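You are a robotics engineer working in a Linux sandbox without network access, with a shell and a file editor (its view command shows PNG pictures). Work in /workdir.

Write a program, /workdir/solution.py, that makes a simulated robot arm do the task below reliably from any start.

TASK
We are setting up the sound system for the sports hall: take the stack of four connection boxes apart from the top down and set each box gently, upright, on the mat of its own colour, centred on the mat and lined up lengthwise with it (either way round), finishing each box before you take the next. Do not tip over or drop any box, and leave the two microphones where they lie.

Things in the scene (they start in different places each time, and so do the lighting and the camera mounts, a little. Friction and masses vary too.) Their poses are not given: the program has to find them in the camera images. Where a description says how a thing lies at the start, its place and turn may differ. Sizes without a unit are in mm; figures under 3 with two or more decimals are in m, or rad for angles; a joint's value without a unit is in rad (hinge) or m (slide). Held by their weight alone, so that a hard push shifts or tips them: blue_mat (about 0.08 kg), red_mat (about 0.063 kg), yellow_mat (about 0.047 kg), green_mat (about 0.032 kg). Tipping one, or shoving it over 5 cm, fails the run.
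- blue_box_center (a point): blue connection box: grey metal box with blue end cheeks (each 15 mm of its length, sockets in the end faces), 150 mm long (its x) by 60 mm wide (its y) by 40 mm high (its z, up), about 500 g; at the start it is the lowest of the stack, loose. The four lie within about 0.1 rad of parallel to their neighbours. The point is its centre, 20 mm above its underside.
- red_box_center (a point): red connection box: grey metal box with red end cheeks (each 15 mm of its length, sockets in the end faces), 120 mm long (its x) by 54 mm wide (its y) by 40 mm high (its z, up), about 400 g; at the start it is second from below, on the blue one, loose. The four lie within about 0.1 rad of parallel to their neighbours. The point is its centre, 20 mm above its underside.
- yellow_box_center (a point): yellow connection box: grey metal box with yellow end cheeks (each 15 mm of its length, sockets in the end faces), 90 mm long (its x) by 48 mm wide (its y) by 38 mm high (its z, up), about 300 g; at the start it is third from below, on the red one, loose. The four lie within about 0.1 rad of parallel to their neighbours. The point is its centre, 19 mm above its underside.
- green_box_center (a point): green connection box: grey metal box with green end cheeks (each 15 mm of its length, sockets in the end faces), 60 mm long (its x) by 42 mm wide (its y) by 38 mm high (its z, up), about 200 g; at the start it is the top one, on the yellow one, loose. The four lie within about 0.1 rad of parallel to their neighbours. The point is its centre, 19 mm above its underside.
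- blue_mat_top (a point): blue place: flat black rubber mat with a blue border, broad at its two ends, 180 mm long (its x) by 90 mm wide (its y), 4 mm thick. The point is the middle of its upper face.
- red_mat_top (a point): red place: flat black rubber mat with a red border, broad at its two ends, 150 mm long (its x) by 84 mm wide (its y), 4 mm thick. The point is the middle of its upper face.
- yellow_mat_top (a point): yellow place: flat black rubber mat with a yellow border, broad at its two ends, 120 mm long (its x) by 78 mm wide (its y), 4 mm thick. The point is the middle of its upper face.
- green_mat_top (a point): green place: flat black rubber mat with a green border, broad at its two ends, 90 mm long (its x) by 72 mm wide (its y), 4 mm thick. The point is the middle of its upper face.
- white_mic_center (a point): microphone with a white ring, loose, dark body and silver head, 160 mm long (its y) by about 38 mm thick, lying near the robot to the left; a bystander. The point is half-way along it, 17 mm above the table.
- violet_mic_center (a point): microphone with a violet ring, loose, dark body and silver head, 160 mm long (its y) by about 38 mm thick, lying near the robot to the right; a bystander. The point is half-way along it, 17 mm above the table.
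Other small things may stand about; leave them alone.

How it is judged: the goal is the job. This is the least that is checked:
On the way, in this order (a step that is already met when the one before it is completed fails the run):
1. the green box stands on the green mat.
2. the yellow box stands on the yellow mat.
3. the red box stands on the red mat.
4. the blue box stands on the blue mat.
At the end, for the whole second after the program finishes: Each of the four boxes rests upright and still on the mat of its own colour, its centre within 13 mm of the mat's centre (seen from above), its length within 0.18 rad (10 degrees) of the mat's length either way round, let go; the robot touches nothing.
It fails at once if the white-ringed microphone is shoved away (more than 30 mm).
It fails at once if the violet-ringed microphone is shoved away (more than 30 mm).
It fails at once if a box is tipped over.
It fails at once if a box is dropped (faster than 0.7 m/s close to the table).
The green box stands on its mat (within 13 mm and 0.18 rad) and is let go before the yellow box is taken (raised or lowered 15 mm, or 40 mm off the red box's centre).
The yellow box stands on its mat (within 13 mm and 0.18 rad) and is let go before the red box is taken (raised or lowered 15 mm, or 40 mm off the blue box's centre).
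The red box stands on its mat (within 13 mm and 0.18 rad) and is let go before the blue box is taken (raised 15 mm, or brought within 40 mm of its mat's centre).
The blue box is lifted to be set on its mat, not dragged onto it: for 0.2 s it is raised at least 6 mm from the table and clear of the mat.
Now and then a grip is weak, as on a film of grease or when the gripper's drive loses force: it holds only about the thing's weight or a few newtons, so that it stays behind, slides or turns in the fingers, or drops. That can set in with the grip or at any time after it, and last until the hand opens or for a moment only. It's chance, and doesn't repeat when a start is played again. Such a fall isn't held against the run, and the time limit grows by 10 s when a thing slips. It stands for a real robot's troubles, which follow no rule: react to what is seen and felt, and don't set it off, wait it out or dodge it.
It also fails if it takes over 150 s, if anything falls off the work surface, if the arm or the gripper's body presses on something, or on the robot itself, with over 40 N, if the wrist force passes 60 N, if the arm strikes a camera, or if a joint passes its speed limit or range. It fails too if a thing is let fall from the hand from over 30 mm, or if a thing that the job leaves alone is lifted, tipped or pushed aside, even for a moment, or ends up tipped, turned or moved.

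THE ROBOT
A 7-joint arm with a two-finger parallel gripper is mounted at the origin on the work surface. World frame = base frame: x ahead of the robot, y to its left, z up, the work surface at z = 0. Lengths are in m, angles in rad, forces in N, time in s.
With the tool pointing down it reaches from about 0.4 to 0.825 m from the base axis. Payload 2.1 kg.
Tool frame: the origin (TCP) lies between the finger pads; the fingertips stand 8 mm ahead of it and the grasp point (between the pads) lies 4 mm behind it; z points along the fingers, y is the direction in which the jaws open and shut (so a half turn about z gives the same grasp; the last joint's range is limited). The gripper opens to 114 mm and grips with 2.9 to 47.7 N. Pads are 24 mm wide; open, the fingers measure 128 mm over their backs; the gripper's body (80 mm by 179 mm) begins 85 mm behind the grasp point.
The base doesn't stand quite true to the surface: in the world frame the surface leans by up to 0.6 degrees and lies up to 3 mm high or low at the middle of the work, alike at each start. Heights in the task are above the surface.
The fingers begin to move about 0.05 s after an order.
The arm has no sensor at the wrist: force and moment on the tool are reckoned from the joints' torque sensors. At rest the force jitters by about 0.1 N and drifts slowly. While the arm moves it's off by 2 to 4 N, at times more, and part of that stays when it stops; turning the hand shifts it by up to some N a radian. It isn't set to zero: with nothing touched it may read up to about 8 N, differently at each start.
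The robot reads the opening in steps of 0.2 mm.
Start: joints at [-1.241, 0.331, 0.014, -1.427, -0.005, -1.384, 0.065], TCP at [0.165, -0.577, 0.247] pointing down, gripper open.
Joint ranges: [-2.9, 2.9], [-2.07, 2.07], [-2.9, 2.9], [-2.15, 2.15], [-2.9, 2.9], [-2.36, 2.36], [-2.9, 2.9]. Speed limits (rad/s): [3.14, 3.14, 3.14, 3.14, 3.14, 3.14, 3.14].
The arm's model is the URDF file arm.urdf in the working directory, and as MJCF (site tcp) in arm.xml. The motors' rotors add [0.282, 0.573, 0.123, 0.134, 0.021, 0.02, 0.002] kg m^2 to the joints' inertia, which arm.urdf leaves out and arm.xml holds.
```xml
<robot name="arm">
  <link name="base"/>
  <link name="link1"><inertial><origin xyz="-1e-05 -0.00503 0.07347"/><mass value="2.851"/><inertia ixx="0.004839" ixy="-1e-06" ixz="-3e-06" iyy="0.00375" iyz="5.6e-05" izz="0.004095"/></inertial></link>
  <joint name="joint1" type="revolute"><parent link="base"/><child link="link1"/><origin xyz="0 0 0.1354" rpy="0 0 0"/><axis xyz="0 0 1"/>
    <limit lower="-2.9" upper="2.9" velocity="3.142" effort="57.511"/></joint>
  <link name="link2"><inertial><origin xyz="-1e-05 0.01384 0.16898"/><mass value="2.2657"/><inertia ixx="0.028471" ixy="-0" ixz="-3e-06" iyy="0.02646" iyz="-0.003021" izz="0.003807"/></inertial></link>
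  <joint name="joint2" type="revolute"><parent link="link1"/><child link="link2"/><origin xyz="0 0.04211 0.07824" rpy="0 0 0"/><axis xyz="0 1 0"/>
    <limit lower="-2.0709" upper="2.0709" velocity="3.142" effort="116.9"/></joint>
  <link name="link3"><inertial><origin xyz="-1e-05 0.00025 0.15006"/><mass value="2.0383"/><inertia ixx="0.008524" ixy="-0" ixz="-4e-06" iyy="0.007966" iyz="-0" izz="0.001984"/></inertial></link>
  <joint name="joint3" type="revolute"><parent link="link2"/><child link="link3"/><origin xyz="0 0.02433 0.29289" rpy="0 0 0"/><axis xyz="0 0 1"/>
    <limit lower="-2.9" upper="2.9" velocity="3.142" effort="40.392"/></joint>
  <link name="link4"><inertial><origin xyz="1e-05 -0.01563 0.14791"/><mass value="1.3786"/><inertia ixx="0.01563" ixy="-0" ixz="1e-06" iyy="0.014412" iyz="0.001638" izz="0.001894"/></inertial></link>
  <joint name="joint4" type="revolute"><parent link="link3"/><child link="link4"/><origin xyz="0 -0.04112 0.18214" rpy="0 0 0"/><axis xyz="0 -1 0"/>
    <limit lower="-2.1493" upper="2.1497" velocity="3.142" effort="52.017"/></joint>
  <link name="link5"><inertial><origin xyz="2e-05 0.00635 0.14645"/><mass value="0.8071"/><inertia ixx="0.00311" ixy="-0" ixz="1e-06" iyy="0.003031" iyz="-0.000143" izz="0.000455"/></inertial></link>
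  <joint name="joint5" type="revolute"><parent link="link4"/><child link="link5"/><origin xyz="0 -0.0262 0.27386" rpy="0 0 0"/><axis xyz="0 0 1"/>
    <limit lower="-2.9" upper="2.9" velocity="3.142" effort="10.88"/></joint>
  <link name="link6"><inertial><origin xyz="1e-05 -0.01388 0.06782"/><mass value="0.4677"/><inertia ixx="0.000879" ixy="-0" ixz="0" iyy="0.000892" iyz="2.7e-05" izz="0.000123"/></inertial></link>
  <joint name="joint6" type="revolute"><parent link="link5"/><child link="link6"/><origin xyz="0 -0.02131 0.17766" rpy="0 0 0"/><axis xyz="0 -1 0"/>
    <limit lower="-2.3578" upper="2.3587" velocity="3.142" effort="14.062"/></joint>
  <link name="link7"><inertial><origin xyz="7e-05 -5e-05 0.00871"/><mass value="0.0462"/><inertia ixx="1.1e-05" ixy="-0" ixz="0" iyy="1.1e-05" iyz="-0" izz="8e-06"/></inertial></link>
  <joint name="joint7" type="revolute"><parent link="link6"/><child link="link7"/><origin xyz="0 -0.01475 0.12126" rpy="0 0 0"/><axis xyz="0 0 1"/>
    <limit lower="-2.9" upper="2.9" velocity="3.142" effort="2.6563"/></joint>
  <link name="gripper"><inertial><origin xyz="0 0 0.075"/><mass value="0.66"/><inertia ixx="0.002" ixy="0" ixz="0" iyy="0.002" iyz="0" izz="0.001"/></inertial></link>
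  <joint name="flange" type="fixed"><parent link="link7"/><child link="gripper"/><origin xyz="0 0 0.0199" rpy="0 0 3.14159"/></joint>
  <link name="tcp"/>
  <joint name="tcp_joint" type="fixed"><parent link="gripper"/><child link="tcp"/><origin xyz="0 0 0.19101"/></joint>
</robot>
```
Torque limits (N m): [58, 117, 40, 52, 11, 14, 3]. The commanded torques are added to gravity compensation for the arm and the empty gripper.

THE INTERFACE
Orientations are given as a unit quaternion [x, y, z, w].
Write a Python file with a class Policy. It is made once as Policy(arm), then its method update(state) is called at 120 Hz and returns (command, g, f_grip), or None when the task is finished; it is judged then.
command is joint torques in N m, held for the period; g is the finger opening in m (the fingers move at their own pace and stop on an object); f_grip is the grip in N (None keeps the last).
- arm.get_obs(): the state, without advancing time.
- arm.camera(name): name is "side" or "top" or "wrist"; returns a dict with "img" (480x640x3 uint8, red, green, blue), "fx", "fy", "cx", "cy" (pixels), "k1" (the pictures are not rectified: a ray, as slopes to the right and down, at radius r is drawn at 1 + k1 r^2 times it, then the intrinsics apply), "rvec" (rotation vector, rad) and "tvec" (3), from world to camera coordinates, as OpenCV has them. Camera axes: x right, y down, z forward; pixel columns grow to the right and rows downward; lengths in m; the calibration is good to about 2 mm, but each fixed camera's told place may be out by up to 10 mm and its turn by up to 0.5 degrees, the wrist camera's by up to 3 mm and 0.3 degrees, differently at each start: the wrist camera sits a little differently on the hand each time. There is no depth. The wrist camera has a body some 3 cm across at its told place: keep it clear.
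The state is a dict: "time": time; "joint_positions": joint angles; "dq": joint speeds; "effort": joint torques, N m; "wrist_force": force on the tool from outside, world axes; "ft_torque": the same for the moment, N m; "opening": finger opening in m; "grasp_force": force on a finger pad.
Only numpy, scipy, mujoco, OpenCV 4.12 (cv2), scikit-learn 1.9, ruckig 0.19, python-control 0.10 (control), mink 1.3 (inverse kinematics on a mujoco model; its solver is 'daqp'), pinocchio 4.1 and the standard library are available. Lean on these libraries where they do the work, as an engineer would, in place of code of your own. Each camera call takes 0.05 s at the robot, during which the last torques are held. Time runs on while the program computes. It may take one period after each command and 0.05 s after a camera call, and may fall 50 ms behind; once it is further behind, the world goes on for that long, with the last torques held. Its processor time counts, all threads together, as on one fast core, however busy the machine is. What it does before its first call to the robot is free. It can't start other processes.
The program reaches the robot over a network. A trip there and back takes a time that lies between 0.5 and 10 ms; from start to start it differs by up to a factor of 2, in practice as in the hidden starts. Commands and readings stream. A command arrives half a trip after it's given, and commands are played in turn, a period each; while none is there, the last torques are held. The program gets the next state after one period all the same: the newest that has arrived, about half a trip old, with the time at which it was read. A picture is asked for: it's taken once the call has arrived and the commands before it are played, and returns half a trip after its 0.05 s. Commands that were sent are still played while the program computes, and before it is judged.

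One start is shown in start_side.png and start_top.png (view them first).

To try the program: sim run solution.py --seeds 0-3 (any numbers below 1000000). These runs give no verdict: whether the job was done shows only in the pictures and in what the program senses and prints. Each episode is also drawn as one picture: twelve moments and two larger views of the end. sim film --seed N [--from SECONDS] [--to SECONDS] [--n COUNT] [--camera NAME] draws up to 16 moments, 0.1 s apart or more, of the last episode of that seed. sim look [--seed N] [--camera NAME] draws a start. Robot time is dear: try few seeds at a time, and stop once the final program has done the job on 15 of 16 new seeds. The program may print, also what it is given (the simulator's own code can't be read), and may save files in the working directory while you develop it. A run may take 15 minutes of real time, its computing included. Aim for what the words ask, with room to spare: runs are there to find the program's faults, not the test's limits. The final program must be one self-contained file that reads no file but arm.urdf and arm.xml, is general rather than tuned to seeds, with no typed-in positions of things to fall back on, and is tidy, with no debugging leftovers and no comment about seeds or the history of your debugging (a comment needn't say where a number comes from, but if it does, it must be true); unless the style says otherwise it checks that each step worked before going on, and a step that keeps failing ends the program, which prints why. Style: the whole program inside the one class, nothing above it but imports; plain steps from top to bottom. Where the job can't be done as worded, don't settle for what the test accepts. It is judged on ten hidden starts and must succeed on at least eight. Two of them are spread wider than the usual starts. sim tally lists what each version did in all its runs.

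```bash
cd /workdir; ls -la; cat arm.xml; sim --help; nproc
```

View /workdir/start_side.png

View /workdir/start_top.png

```text
total 944
drwxr-xr-x  3 agent agent   4096 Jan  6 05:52 .
drwxr-xr-x 23 root  root    4096 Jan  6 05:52 ..
-rw-r--r--  1 agent agent   3466 Jan  1  1970 arm.urdf
-rw-r--r--  1 agent agent   2408 Jan  1  1970 arm.xml
drwxr-xr-x  2 agent agent   4096 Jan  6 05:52 pics
-rw-r--r--  1 agent agent 482712 Jan  1  1970 start_side.png
-rw-r--r--  1 agent agent 462181 Jan  1  1970 start_top.png
<mujoco model="arm">
  <compiler angle="radian" eulerseq="XYZ"/>
  <worldbody>
    <body name="link1" pos="0 0 0.1354" euler="0 0 0">
      <joint name="joint1" axis="0 0 1" range="-2.9 2.9" armature="0.282"/>
      <inertial pos="-1e-05 -0.00503 0.07347" mass="2.851" fullinertia="0.004839 0.00375 0.004095 -1e-06 -3e-06 5.6e-05"/>
      <body name="link2" pos="0 0.04211 0.07824" euler="0 0 0">
        <joint name="joint2" axis="0 1 0" range="-2.0709 2.0709" armature="0.573"/>
        <inertial pos="-1e-05 0.01384 0.16898" mass="2.2657" fullinertia="0.028471 0.02646 0.003807 -0 -3e-06 -0.003021"/>
        <body name="link3" pos="0 0.02433 0.29289" euler="0 0 0">
          <joint name="joint3" axis="0 0 1" range="-2.9 2.9" armature="0.123"/>
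          <inertial pos="-1e-05 0.00025 0.15006" mass="2.0383" fullinertia="0.008524 0.007966 0.001984 -0 -4e-06 -0"/>
          <body name="link4" pos="0 -0.04112 0.18214" euler="0 0 0">
            <joint name="joint4" axis="0 -1 0" range="-2.1493 2.1497" armature="0.134"/>
            <inertial pos="1e-05 -0.01563 0.14791" mass="1.3786" fullinertia="0.01563 0.014412 0.001894 -0 1e-06 0.001638"/>
            <body name="link5" pos="0 -0.0262 0.27386" euler="0 0 0">
              <joint name="joint5" axis="0 0 1" range="-2.9 2.9" armature="0.0207"/>
              <inertial pos="2e-05 0.00635 0.14645" mass="0.8071" fullinertia="0.00311 0.003031 0.000455 -0 1e-06 -0.000143"/>
              <body name="link6" pos="0 -0.02131 0.17766" euler="0 0 0">
                <joint name="joint6" axis="0 -1 0" range="-2.3578 2.3587" armature="0.0204"/>
                <inertial pos="1e-05 -0.01388 0.06782" mass="0.4677" fullinertia="0.000879 0.000892 0.000123 -0 0 2.7e-05"/>
                <body name="link7" pos="0 -0.01475 0.12126" euler="0 0 0">
                  <joint name="joint7" axis="0 0 1" range="-2.9 2.9" armature="0.00213"/>
                  <inertial pos="7e-05 -5e-05 0.00871" mass="0.0462" fullinertia="1.1e-05 1.1e-05 8e-06 -0 0 -0"/>
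                  <body name="gripper" pos="0 0 0.0199" euler="0 0 3.14159">
                    <inertial pos="0 0 0.075" mass="0.66" diaginertia="0.002 0.002 0.001"/>
                    <site name="tcp" pos="0 0 0.19101"/>
                  </body>
                </body>
              </body>
            </body>
          </body>
        </body>
      </body>
    </body>
  </worldbody>
</mujoco>usage: sim [-h] {run,look,film,tally} ...

positional arguments:
  {run,look,film,tally}

options:
  -h, --help            show this help message and exit
4
```

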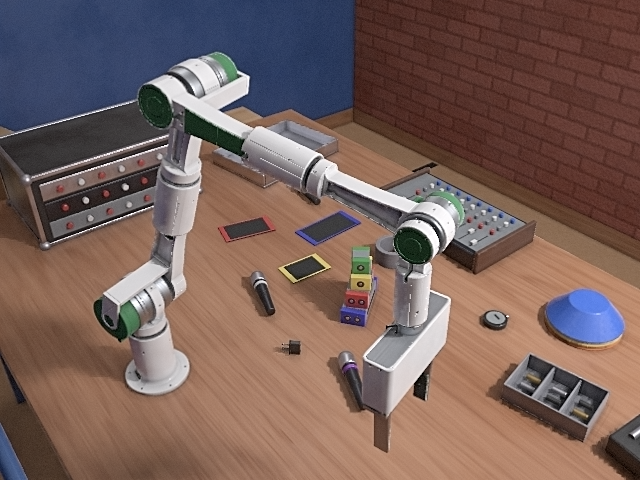

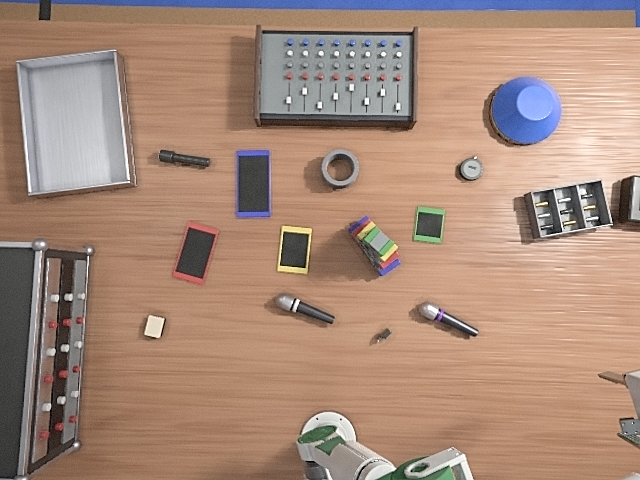

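```bash
cd /workdir; for c in run look film tally; do sim $c --help; done; ls pics; for s in 1 2 3 4 5 6; do sim look --seed $s --camera top; done; ls pics
```

```text
usage: sim run [-h] [--seeds SEEDS] [--film] program

positional arguments:
  program

options:
  -h, --help     show this help message and exit
  --seeds SEEDS
  --film
usage: sim look [-h] [--seed SEED] [--camera CAMERA]

options:
  -h, --help       show this help message and exit
  --seed SEED
  --camera CAMERA
usage: sim film [-h] [--seed SEED] [--from START] [--to STOP] [--n N]
                [--camera CAMERA]

options:
  -h, --help       show this help message and exit
  --seed SEED
  --from START
  --to STOP
  --n N
  --camera CAMERA
usage: sim tally [-h] [program]

positional arguments:
  program

options:
  -h, --help  show this help message and exit
picture: /workdir/pics/look_1.png
picture: /workdir/pics/look_2.png
picture: /workdir/pics/look_3.png
picture: /workdir/pics/look_4.png
picture: /workdir/pics/look_5.png
picture: /workdir/pics/look_6.png
look_1.png
look_2.png
look_3.png
look_4.png
look_5.png
look_6.png
```

```bash
cd /workdir; for s in 7 8 9 10 11 12; do sim look --seed $s --camera top; done; python3 -c "
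import cv2,numpy as np
I=[cv2.imread(f'pics/look_{i}.png') for i in range(1,13)]
print(I[0].shape)
cv2.imwrite('pics/m1.png',np.vstack([np.hstack(I[:3]),np.hstack(I[3:6])]))
cv2.imwrite('pics/m2.png',np.vstack([np.hstack(I[6:9]),np.hstack(I[9:12])]))
import mujoco,ruckig,pinocchio;print(mujoco.__version__)"
```

View /workdir/pics/m1.png

View /workdir/pics/m2.png

```text
picture: /workdir/pics/look_7.png
picture: /workdir/pics/look_8.png
picture: /workdir/pics/look_9.png
picture: /workdir/pics/look_10.png
picture: /workdir/pics/look_11.png
picture: /workdir/pics/look_12.png
(480, 640, 3)
3.10.0
```

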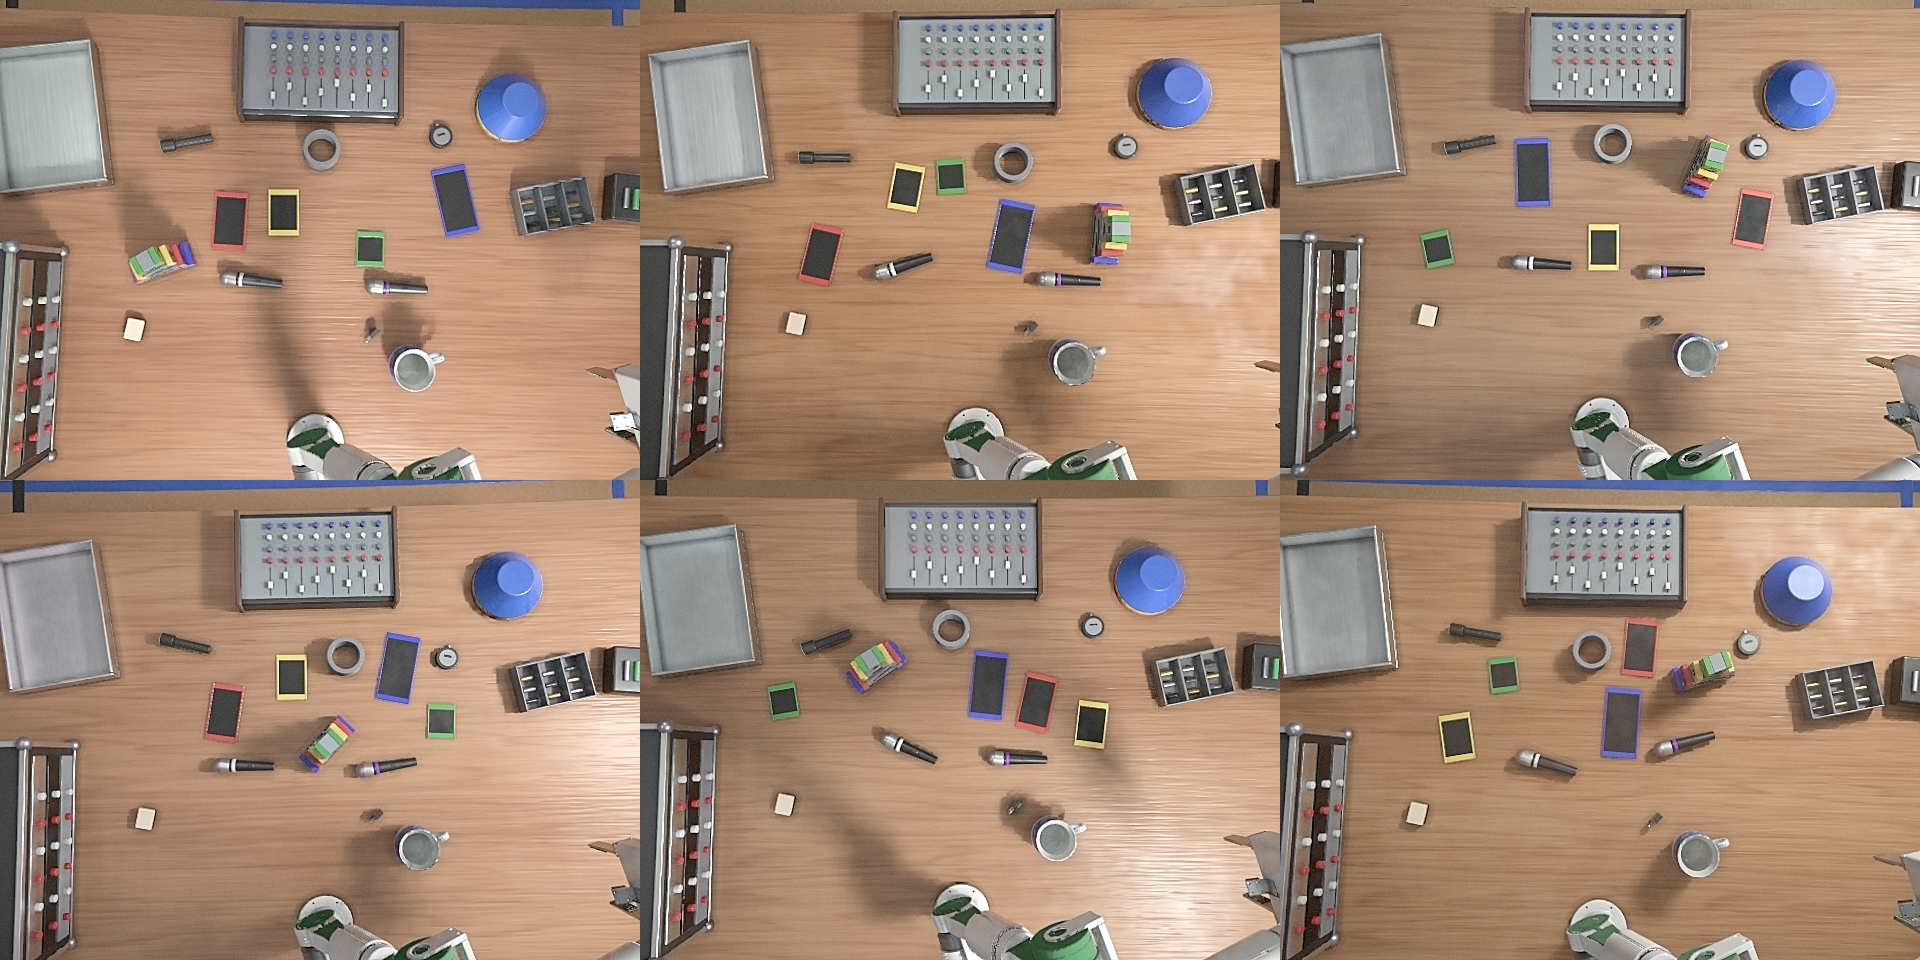

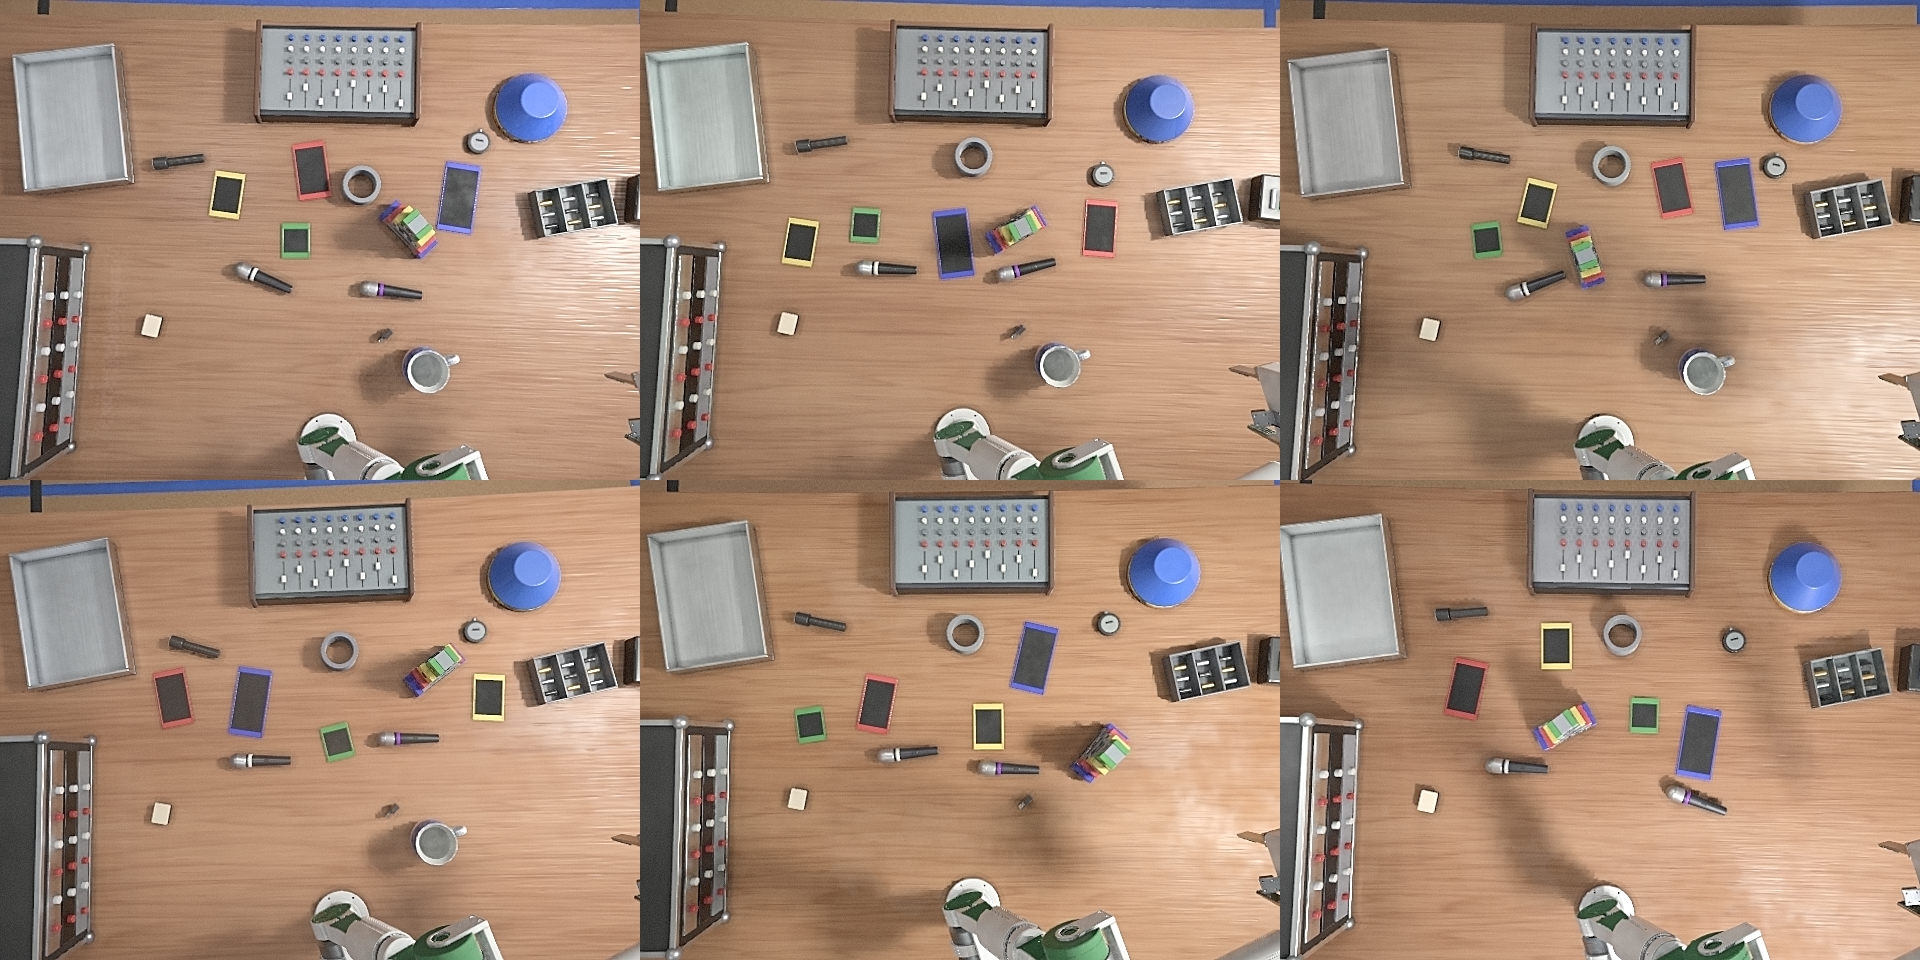

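```bash
cd /workdir; mkdir -p dev; cat > dev/probe.py <<'E'
import numpy as np, mujoco, cv2, pickle, time
from scipy.spatial.transform import Rotation as Ro
class Policy:
    def __init__(s, arm):
        s.arm=arm; s.m=mujoco.MjModel.from_xml_path('arm.xml'); s.d=mujoco.MjData(s.m)
        s.st=arm.get_obs(); s.q=np.array(s.st['joint_positions']); s.q0=s.q.copy(); s.v=np.zeros(7); s.a=np.zeros(7); s.I=np.zeros(7)
        s.gen=s.run(); s.log=[]; s.pics=[]; s.g=0.114
    def fk(s,q):
        s.d.qpos[:]=q; mujoco.mj_kinematics(s.m,s.d); mujoco.mj_comPos(s.m,s.d)
        return s.d.site_xpos[0].copy(), s.d.site_xmat[0].reshape(3,3).copy()
    def ik(s,p,R,q):
        q=q.copy(); J=np.zeros((6,7))
        for i in range(100):
            pp,RR=s.fk(q); e=np.r_[p-pp,Ro.from_matrix(R@RR.T).as_rotvec()]
            if np.abs(e).max()<1e-6: break
            mujoco.mj_jacSite(s.m,s.d,J[:3],J[3:],0); J[:,2]=0
            dq=J.T@np.linalg.solve(J@J.T+1e-5*np.eye(6),e); q+=dq*min(1,0.3/np.abs(dq).max())
        return q
    def move(s,q1,T):
        q0=s.q.copy(); n=int(T*120)
        for i in range(1,n+1):
            u=i/n; s.q=q0+(q1-q0)*(10*u**3-15*u**4+6*u**5); s.v=(q1-q0)*30*u*u*(1-u)**2/T; s.a=(q1-q0)*(60*u-180*u*u+120*u**3)/T/T
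            yield
        for i in range(80): yield
    def snap(s,n):
        c=s.arm.camera(n); s.pics.append((n,c,dict(s.st))); return c
    def run(s):
        for i in range(30): yield
        print(s.st)
        for n in ['side','wrist','top']:
            c=s.snap(n); R=cv2.Rodrigues(np.array(c['rvec']))[0]; C=-R.T@np.array(c['tvec'])
            print(n,{k:v for k,v in c.items() if k!='img'},C)
            if n=='wrist':
                p,Rt=s.fk(s.st['joint_positions']); print(p,Rt,Rt.T@(C-p),Rt.T@R.T)
            for i in range(10): yield
        p,Rt=s.fk(s.q)
        R0=np.diag([1.,-1,-1]); yaw0=np.arctan2(Rt[1,0],Rt[0,0])-np.arctan2(p[1],p[0]); yaw0=np.round(yaw0/(np.pi/2))*np.pi/2
        for a,r,z in [(-1.2,.6,.33),(-.5,.6,.33),(-.22,.53,.28),(-.22,.53,.22),(.1,.55,.3),(.4,.6,.2),(.4,.6,.12)]:
            q=s.ik(np.array([r*np.cos(a),r*np.sin(a),z]),Ro.from_euler('z',yaw0+a).as_matrix()@R0,s.q)
            yield from s.move(q,1.5)
            print(np.round(q,2),np.round(1000*(s.q-s.st['joint_positions']),2),np.round(s.I,2),np.round(s.st['wrist_force'],2))
            s.snap('wrist')
            for i in range(10): yield
        s.g=0.05
        for i in range(150): yield
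        s.snap('wrist')
        pickle.dump((s.log,s.pics),open('dev/probe.pkl','wb'))
    def update(s,st):
        s.st=st
        try: next(s.gen)
        except StopIteration: return None
        q=np.array(st['joint_positions']); dq=np.array(st['dq'])
        s.d.qpos[:]=q; s.d.qvel[:]=0; mujoco.mj_forward(s.m,s.d)
        M=np.zeros((7,7))
        for i in range(7): mujoco.mj_mulM(s.m,s.d,M[i],np.eye(7)[i])
        e=s.q-q; w=18
        s.I+=M@(w*w*4*e)/120
        tau=M@(s.a+w*w*e+1.6*w*(s.v-dq))+s.I
        s.log.append(np.r_[st['time'],s.q,q,s.v,dq,tau,st['wrist_force'],st['opening'],st['grasp_force'],st['effort'],M@s.a,s.d.qfrc_bias])
        return tau,s.g,20
E
sim run dev/probe.py --seeds 0; python3 -c "import matplotlib; print('mpl')"
```

```text
seed 0: ran (19.39 s)
  peaks (forces smoothed over 0.04 s; joint_speed as a share of its limit): {'wrist_N': 1.51, 'joint_speed': 0.29}
  printed:
    {'time': 0.25, 'joint_positions': array([-1.24045366e+00,  3.34821368e-01,  1.73168336e-02, -1.43162961e+00,
            6.01125725e-05, -1.38030135e+00,  6.68076668e-02]), 'dq': array([-7.55570438e-04,  5.61070329e-04,  1.39439129e-03, -5.42030634e-04,
            3.52379127e-04, -7.14405422e-05,  3.06522785e-04]), 'effort': array([ -0.78923444, -22.4581808 ,  -1.67812905,  12.32066935,
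            -0.90562175,   0.20406539,  -0.04916176]), 'wrist_force': array([ 1.98841138,  1.41568815, -4.43080589]), 'ft_torque': array([ 0.25167121, -0.16490486,  0.0560538 ]), 'grasp_force': 0.0, 'opening': 0.11351800000000001}
    side {'fx': 655.0262513613847, 'fy': 655.0262513613847, 'cx': 322.4119599764757, 'cy': 236.58293393272075, 'k1': -0.03736378036748078, 'rvec': array([ 2.08724173, -0.72604542,  0.36936415]), 'tvec': array([-0.3638798 ,  0.26887299,  1.45137355])} [-0.34724189 -1.03820025  1.05486951]
    wrist {'fx': 388.60985811993015, 'fy': 388.60985811993015, 'cx': 318.3859827829067, 'cy': 246.23033934861576, 'k1': -0.019250943924686934, 'rvec': array([-0.43163864,  3.04702098,  0.42576349]), 'tvec': array([0.00777165, 0.54117834, 0.58286435])} [ 0.19442612 -0.65163247  0.41260011]
    [ 0.16904742 -0.57530962  0.24198372] [[ 0.27735288 -0.96076121  0.0036437 ]
     [-0.96075493 -0.27732721  0.00629157]
     [-0.0050342  -0.00524569 -0.99997357]] [ 0.0795075  -0.00411147 -0.1709996 ] [[-1.20908784e-04 -9.63214777e-01 -2.68732729e-01]
     [ 9.99999098e-01 -4.75868768e-04  1.25572779e-03]
     [-1.33741707e-03 -2.68732334e-01  9.63213966e-01]]
    top {'fx': 481.6678917312088, 'fy': 481.6678917312088, 'cx': 313.19747753293836, 'cy': 240.6885412236917, 'k1': 0.03607203687229588, 'rvec': array([ 2.19340723, -2.17499652,  0.08875878]), 'tvec': array([0.02545794, 0.4986684 , 1.22355123])} [0.40289733 0.03458667 1.25812296]
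    [-1.15  0.31  0.02 -1.27 -0.01 -1.56  0.07] [-0.05 -0.42  0.02 -1.08  0.35  5.26 -1.5 ] [ 1.34 -4.56  0.25  2.06 -0.24 -0.1  -0.01] [ 2.11  3.98 -7.35]
    [-0.45  0.31  0.02 -1.27 -0.01 -1.56  0.07] [-2.52  0.05  3.09 -1.05  3.69 -0.64 -2.97] [ 1.43 -3.39 -0.24  0.58  0.03  0.24 -0.04] [-2.58  1.21 -6.26]
    [-0.17  0.17  0.02 -1.55 -0.   -1.42  0.07] [-0.81  0.53  0.55  1.4  -2.86 -5.41  4.27] [ 1.28 -3.67  0.88 -1.92 -0.02  0.11 -0.02] [-2.58  1.86 -4.63]
    [-0.16  0.2   0.02 -1.66 -0.   -1.29  0.07] [-0.7   0.1   0.53  0.67  0.87 -3.6   4.77] [-0.5   4.07  0.8  -2.1  -0.22  0.15  0.02] [-2.68  0.85 -3.51]
    [ 0.15  0.21  0.02 -1.46 -0.   -1.47  0.07] [-2.21 -0.54  0.99 -0.9   6.26  6.48  1.23] [ 1.22  3.95 -0.57  2.09  0.21 -0.04  0.06] [-3.08 -0.77 -6.25]
    [ 0.45  0.35  0.02 -1.5  -0.01 -1.29  0.07] [-1.3   0.12  0.91  0.75 -0.17 -5.29 -4.51] [ 1.16  4.53  0.08 -2.12 -0.25  0.1   0.01] [-4.2  -0.15 -4.16]
    [ 0.45  0.41  0.02 -1.61 -0.01 -1.12  0.07] [-0.48  0.14  0.89  0.94  0.8  -5.08 -3.32] [-1.35  4.65 -0.33 -2.01 -0.23  0.11 -0.02] [-1.99  0.65 -4.62]
seed 0 drawn, picture: /workdir/pics/film_1_0.png
1 run
mpl
```

```bash
cd /workdir; python3 -c "
import pickle,cv2,numpy as np,matplotlib.pyplot as plt
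L,P=pickle.load(open('dev/probe.pkl','rb'));L=np.array(L)
I=[c['img'][...,::-1] for n,c,s in P if n=='wrist']
cv2.imwrite('pics/m1.png',np.vstack([np.hstack(I[2:5]),np.hstack([I[5],I[7],I[8]])]))
f,a=plt.subplots(8,3,figsize=(20,16));t=L[:,0]
for j in range(7):
  a[j,0].plot(t,1000*(L[:,1+j]-L[:,8+j]));a[j,1].plot(t,L[:,15+j],t,L[:,22+j]);a[j,2].plot(t,L[:,29+j]-L[:,48+j],t,L[:,41+j]-L[:,55+j]-L[:,48+j])
a[7,0].plot(t,L[:,36:39]);a[7,1].plot(t,L[:,39])
plt.tight_layout();plt.savefig('pics/m2.png',dpi=90)"
```

View /workdir/pics/m1.png

View /workdir/pics/m2.png

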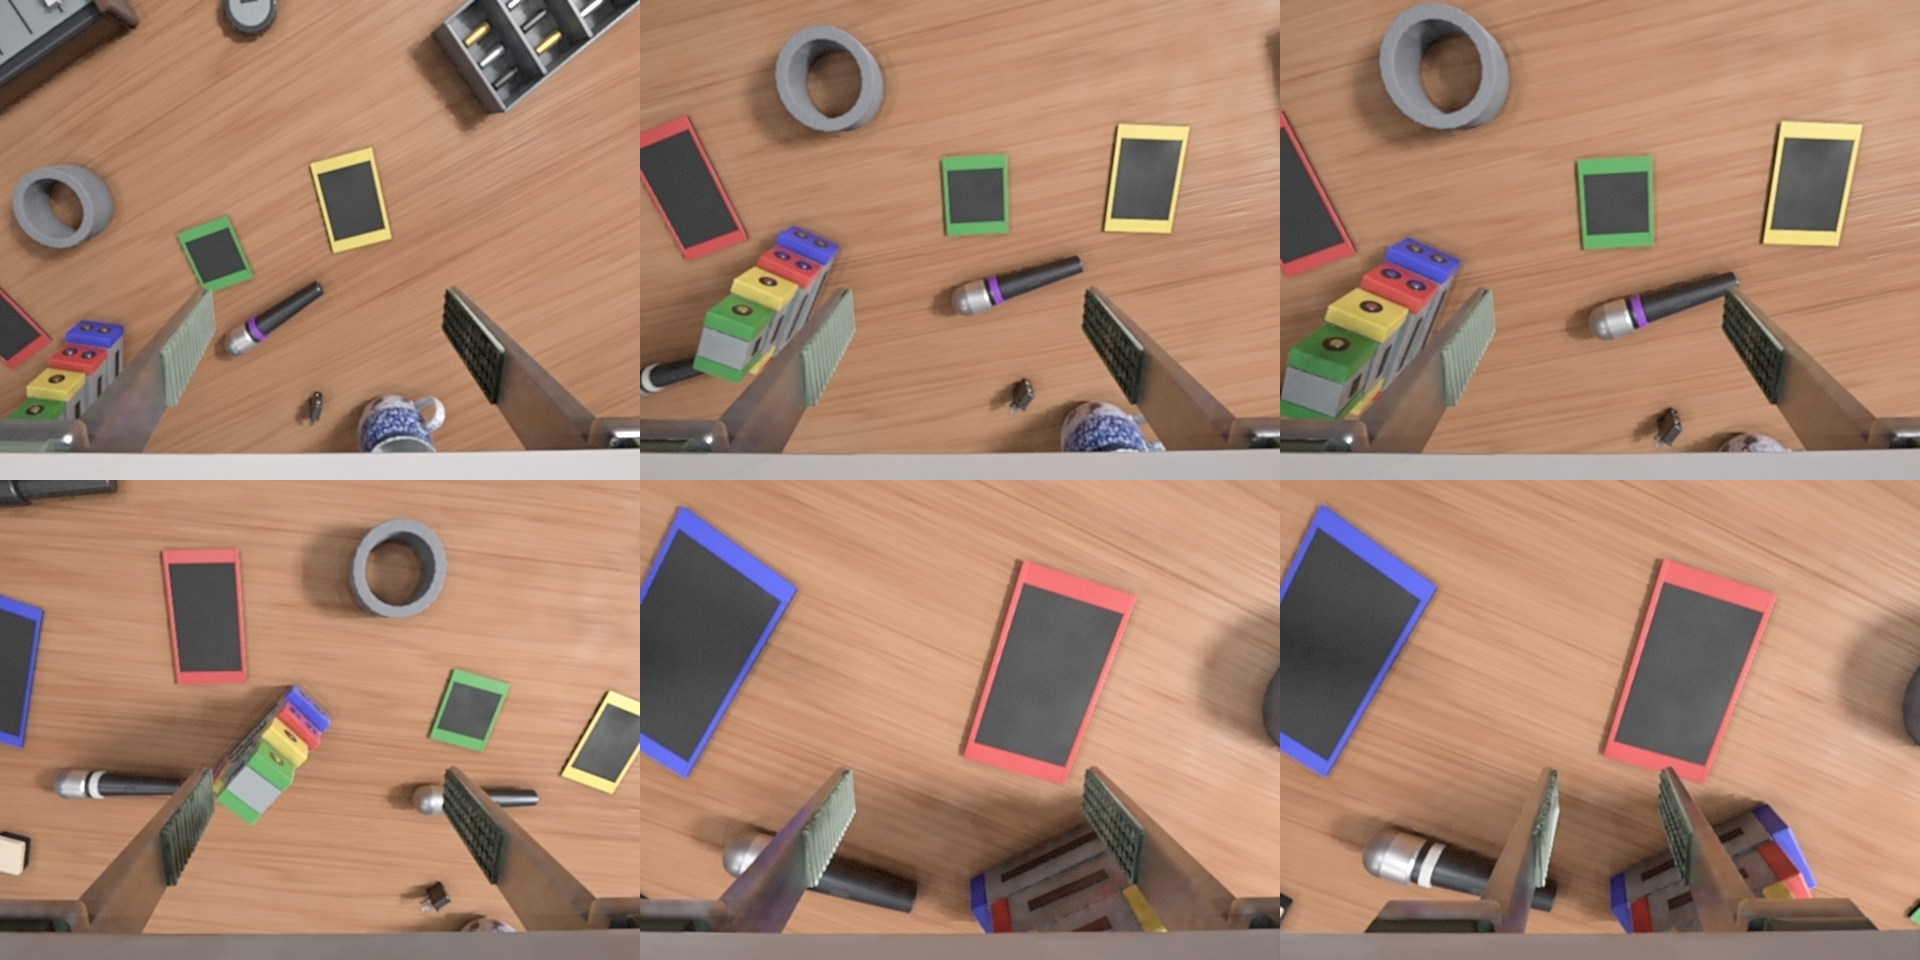

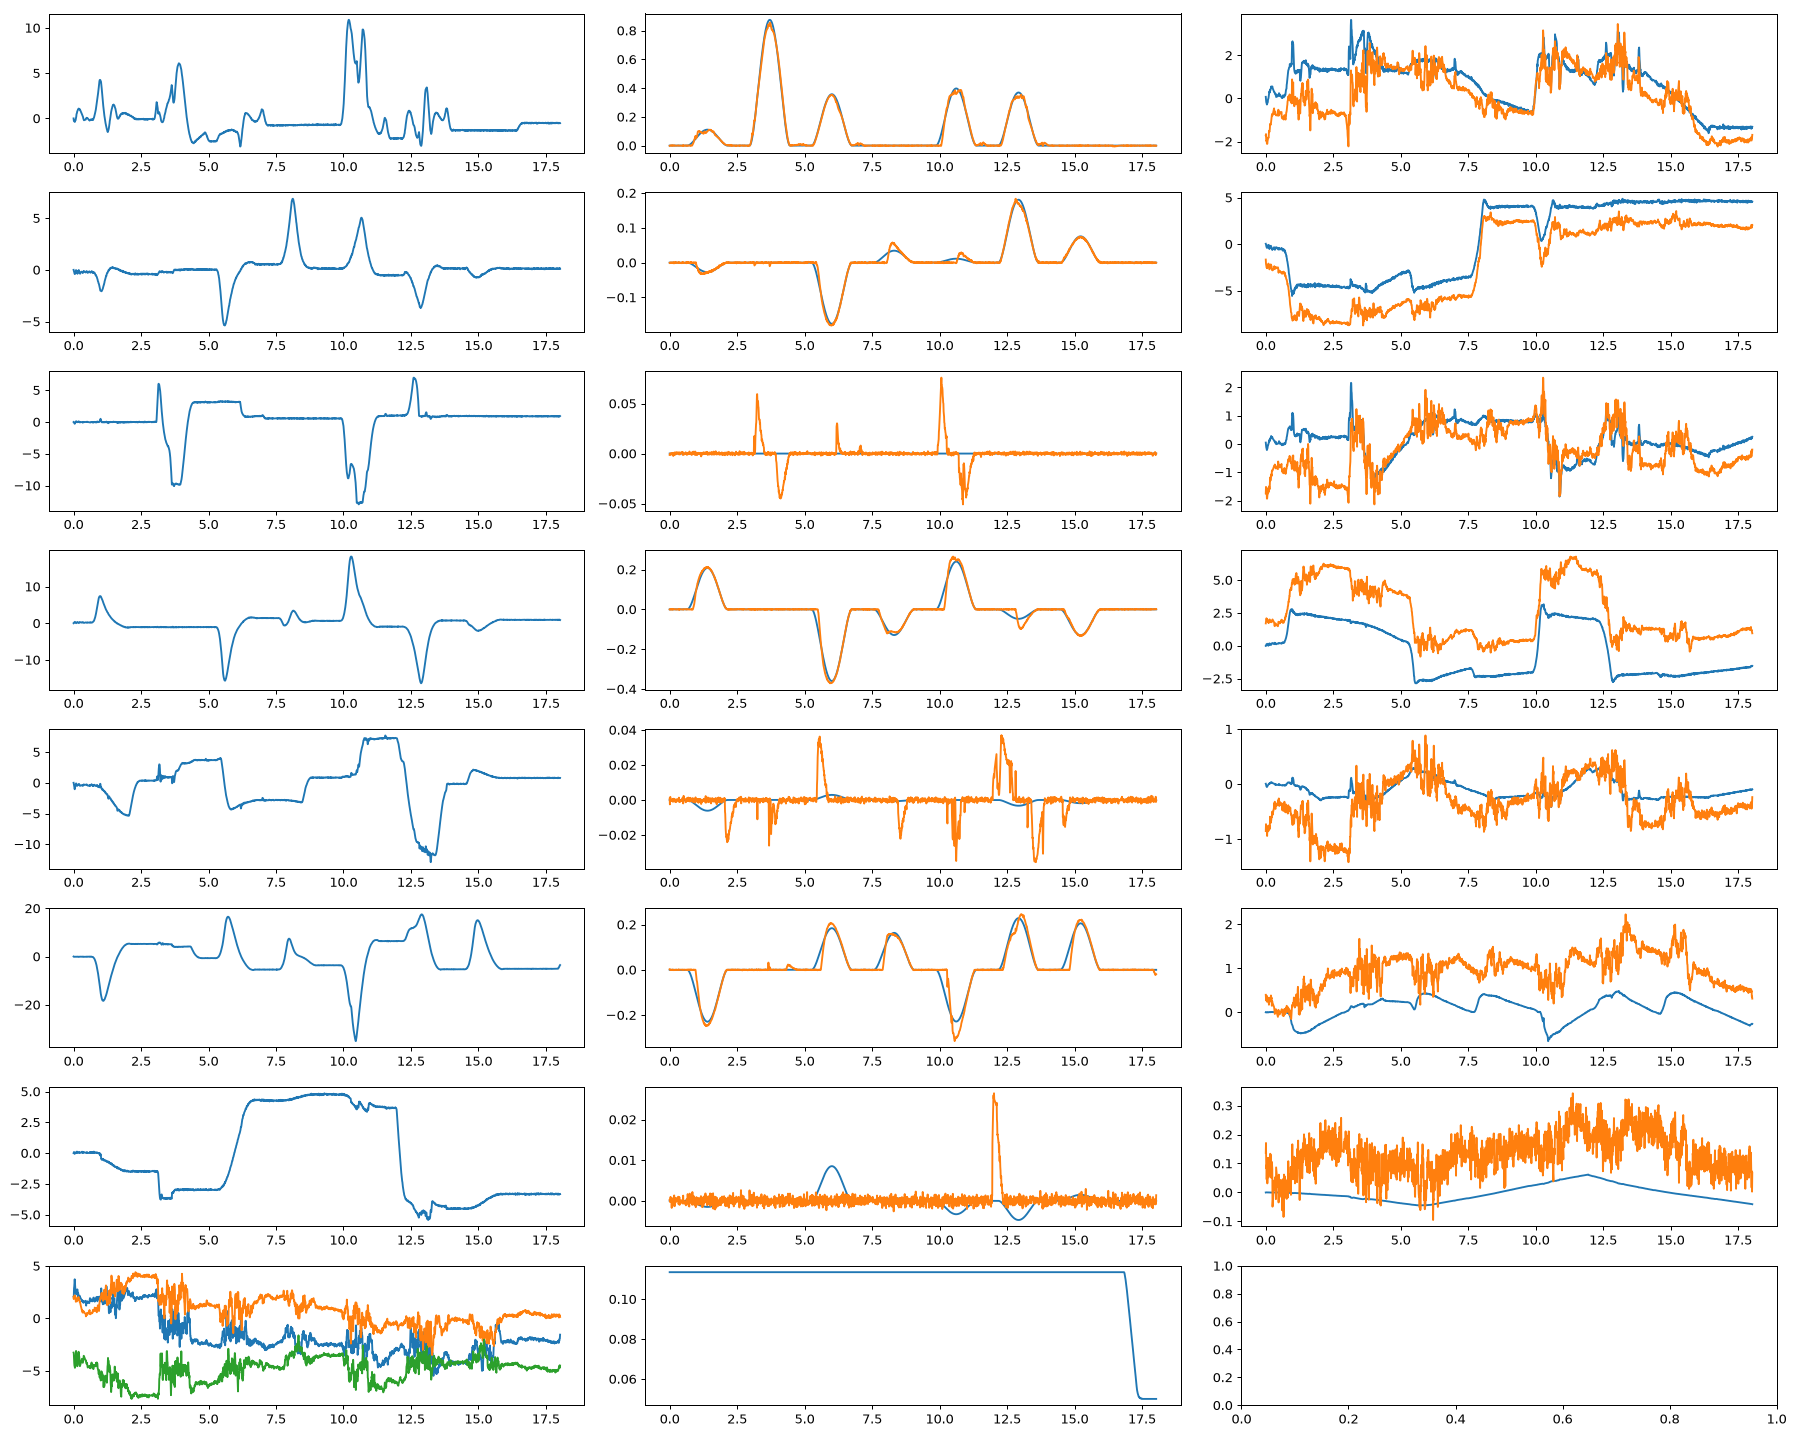

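```bash
cd /workdir; cat > dev/m.py <<'E'
import pickle,cv2,numpy as np
L,P=pickle.load(open('dev/probe.pkl','rb'))
W=[c for n,c,s in P if n=='wrist']
H={'green':(60,20),'yellow':(26,6),'red':(179,6),'blue':(117,9)}
def mask(img,col):
    h,s,v=cv2.split(cv2.cvtColor(img,cv2.COLOR_RGB2HSV)); c,w=H[col]
    return ((np.abs((h.astype(int)-c+90)%180-90)<=w)&(s>70)&(v>50)).astype(np.uint8)
for k in (2,3,4,6,7):
  c=W[k];K=np.array([[c['fx'],0,c['cx']],[0,c['fy'],c['cy']],[0,0,1]]);R=cv2.Rodrigues(c['rvec'])[0];C=-R.T@c['tvec']
  for col in H:
    m=cv2.resize(mask(c['img'],col)*255,None,fx=4,fy=4,interpolation=cv2.INTER_LINEAR);m=(cv2.GaussianBlur(m,(0,0),3)>127).astype(np.uint8)
    for ct in cv2.findContours(m,cv2.RETR_LIST,cv2.CHAIN_APPROX_NONE)[0]:
      if cv2.contourArea(ct)<2200*16: continue
      r=cv2.undistortPoints((ct+.5)/4-.5,K,np.array([c['k1'],0,0,0]))[:,0];r=np.c_[r,np.ones(len(r))]@R
      p=C+r*((.004-C[2])/r[:,2:]);a=cv2.minAreaRect((p[:,:2]*1000).astype('f4'));print(k,col,np.round(np.r_[a[0],a[1],a[2]],1))
def show(img):
    o=img//4
    for col,v in zip(H,[(0,255,0),(255,255,0),(255,0,0),(0,80,255)]): o[mask(img,col)>0]=v
    h,s,v=cv2.split(cv2.cvtColor(img,cv2.COLOR_RGB2HSV)); o[(s<50)&(v>.55*np.median(v))]=200
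    return o[...,::-1]
T=[cv2.imread(f'pics/look_{i}.png')[...,::-1].copy() for i in (1,5,6)]
cv2.imwrite('pics/m1.png',np.vstack([np.hstack([show(i) for i in T]),np.hstack([show(W[k]['img']) for k in (2,4,7)])]))
E
python3 dev/m.py
```

View /workdir/pics/m1.png

```text
2 green [ 531.4 -132.2   73.3   91.    81.2]
2 yellow [ 507.8 -325.4   65.    86.6   75.8]
2 yellow [ 507.6 -324.9   81.7  123.1   75.9]
3 green [ 531.5 -132.5   65.1   60.2   80.9]
3 green [ 531.4 -133.1   73.5   90.7   80.6]
3 yellow [ 508.  -327.3   67.1   88.7   76. ]
3 yellow [ 507.6 -326.2   82.1  122.5   75.9]
3 red [609.  193.6 152.   87.9   7. ]
4 green [434.2 215.3  89.2  71.1  54.2]
4 green [ 531.6 -133.    64.5   60.7   80.9]
4 green [ 531.5 -133.2   73.5   90.8   81. ]
4 yellow [454.4 186.1  68.9 137.2  30.4]
4 yellow [ 507.9 -327.4   67.6   89.3   75.8]
4 yellow [ 507.6 -326.5   81.7  122.3   75.5]
4 red [608.8 193.2 151.2  87.8   6.7]
6 red [609.9 191.4 119.2  73.2   6.6]
6 red [609.7 191.7 151.2  86.5   6.6]
6 blue [525.2 445.7  78.3 147.   76.5]
6 blue [525.3 445.8  90.3 178.6  76.3]
7 red [610.1 191.2 119.8  73.8   6.7]
7 red [609.9 191.5 151.   86.3   6.6]
7 blue [525.5 445.5  90.8 178.9  76.3]
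```

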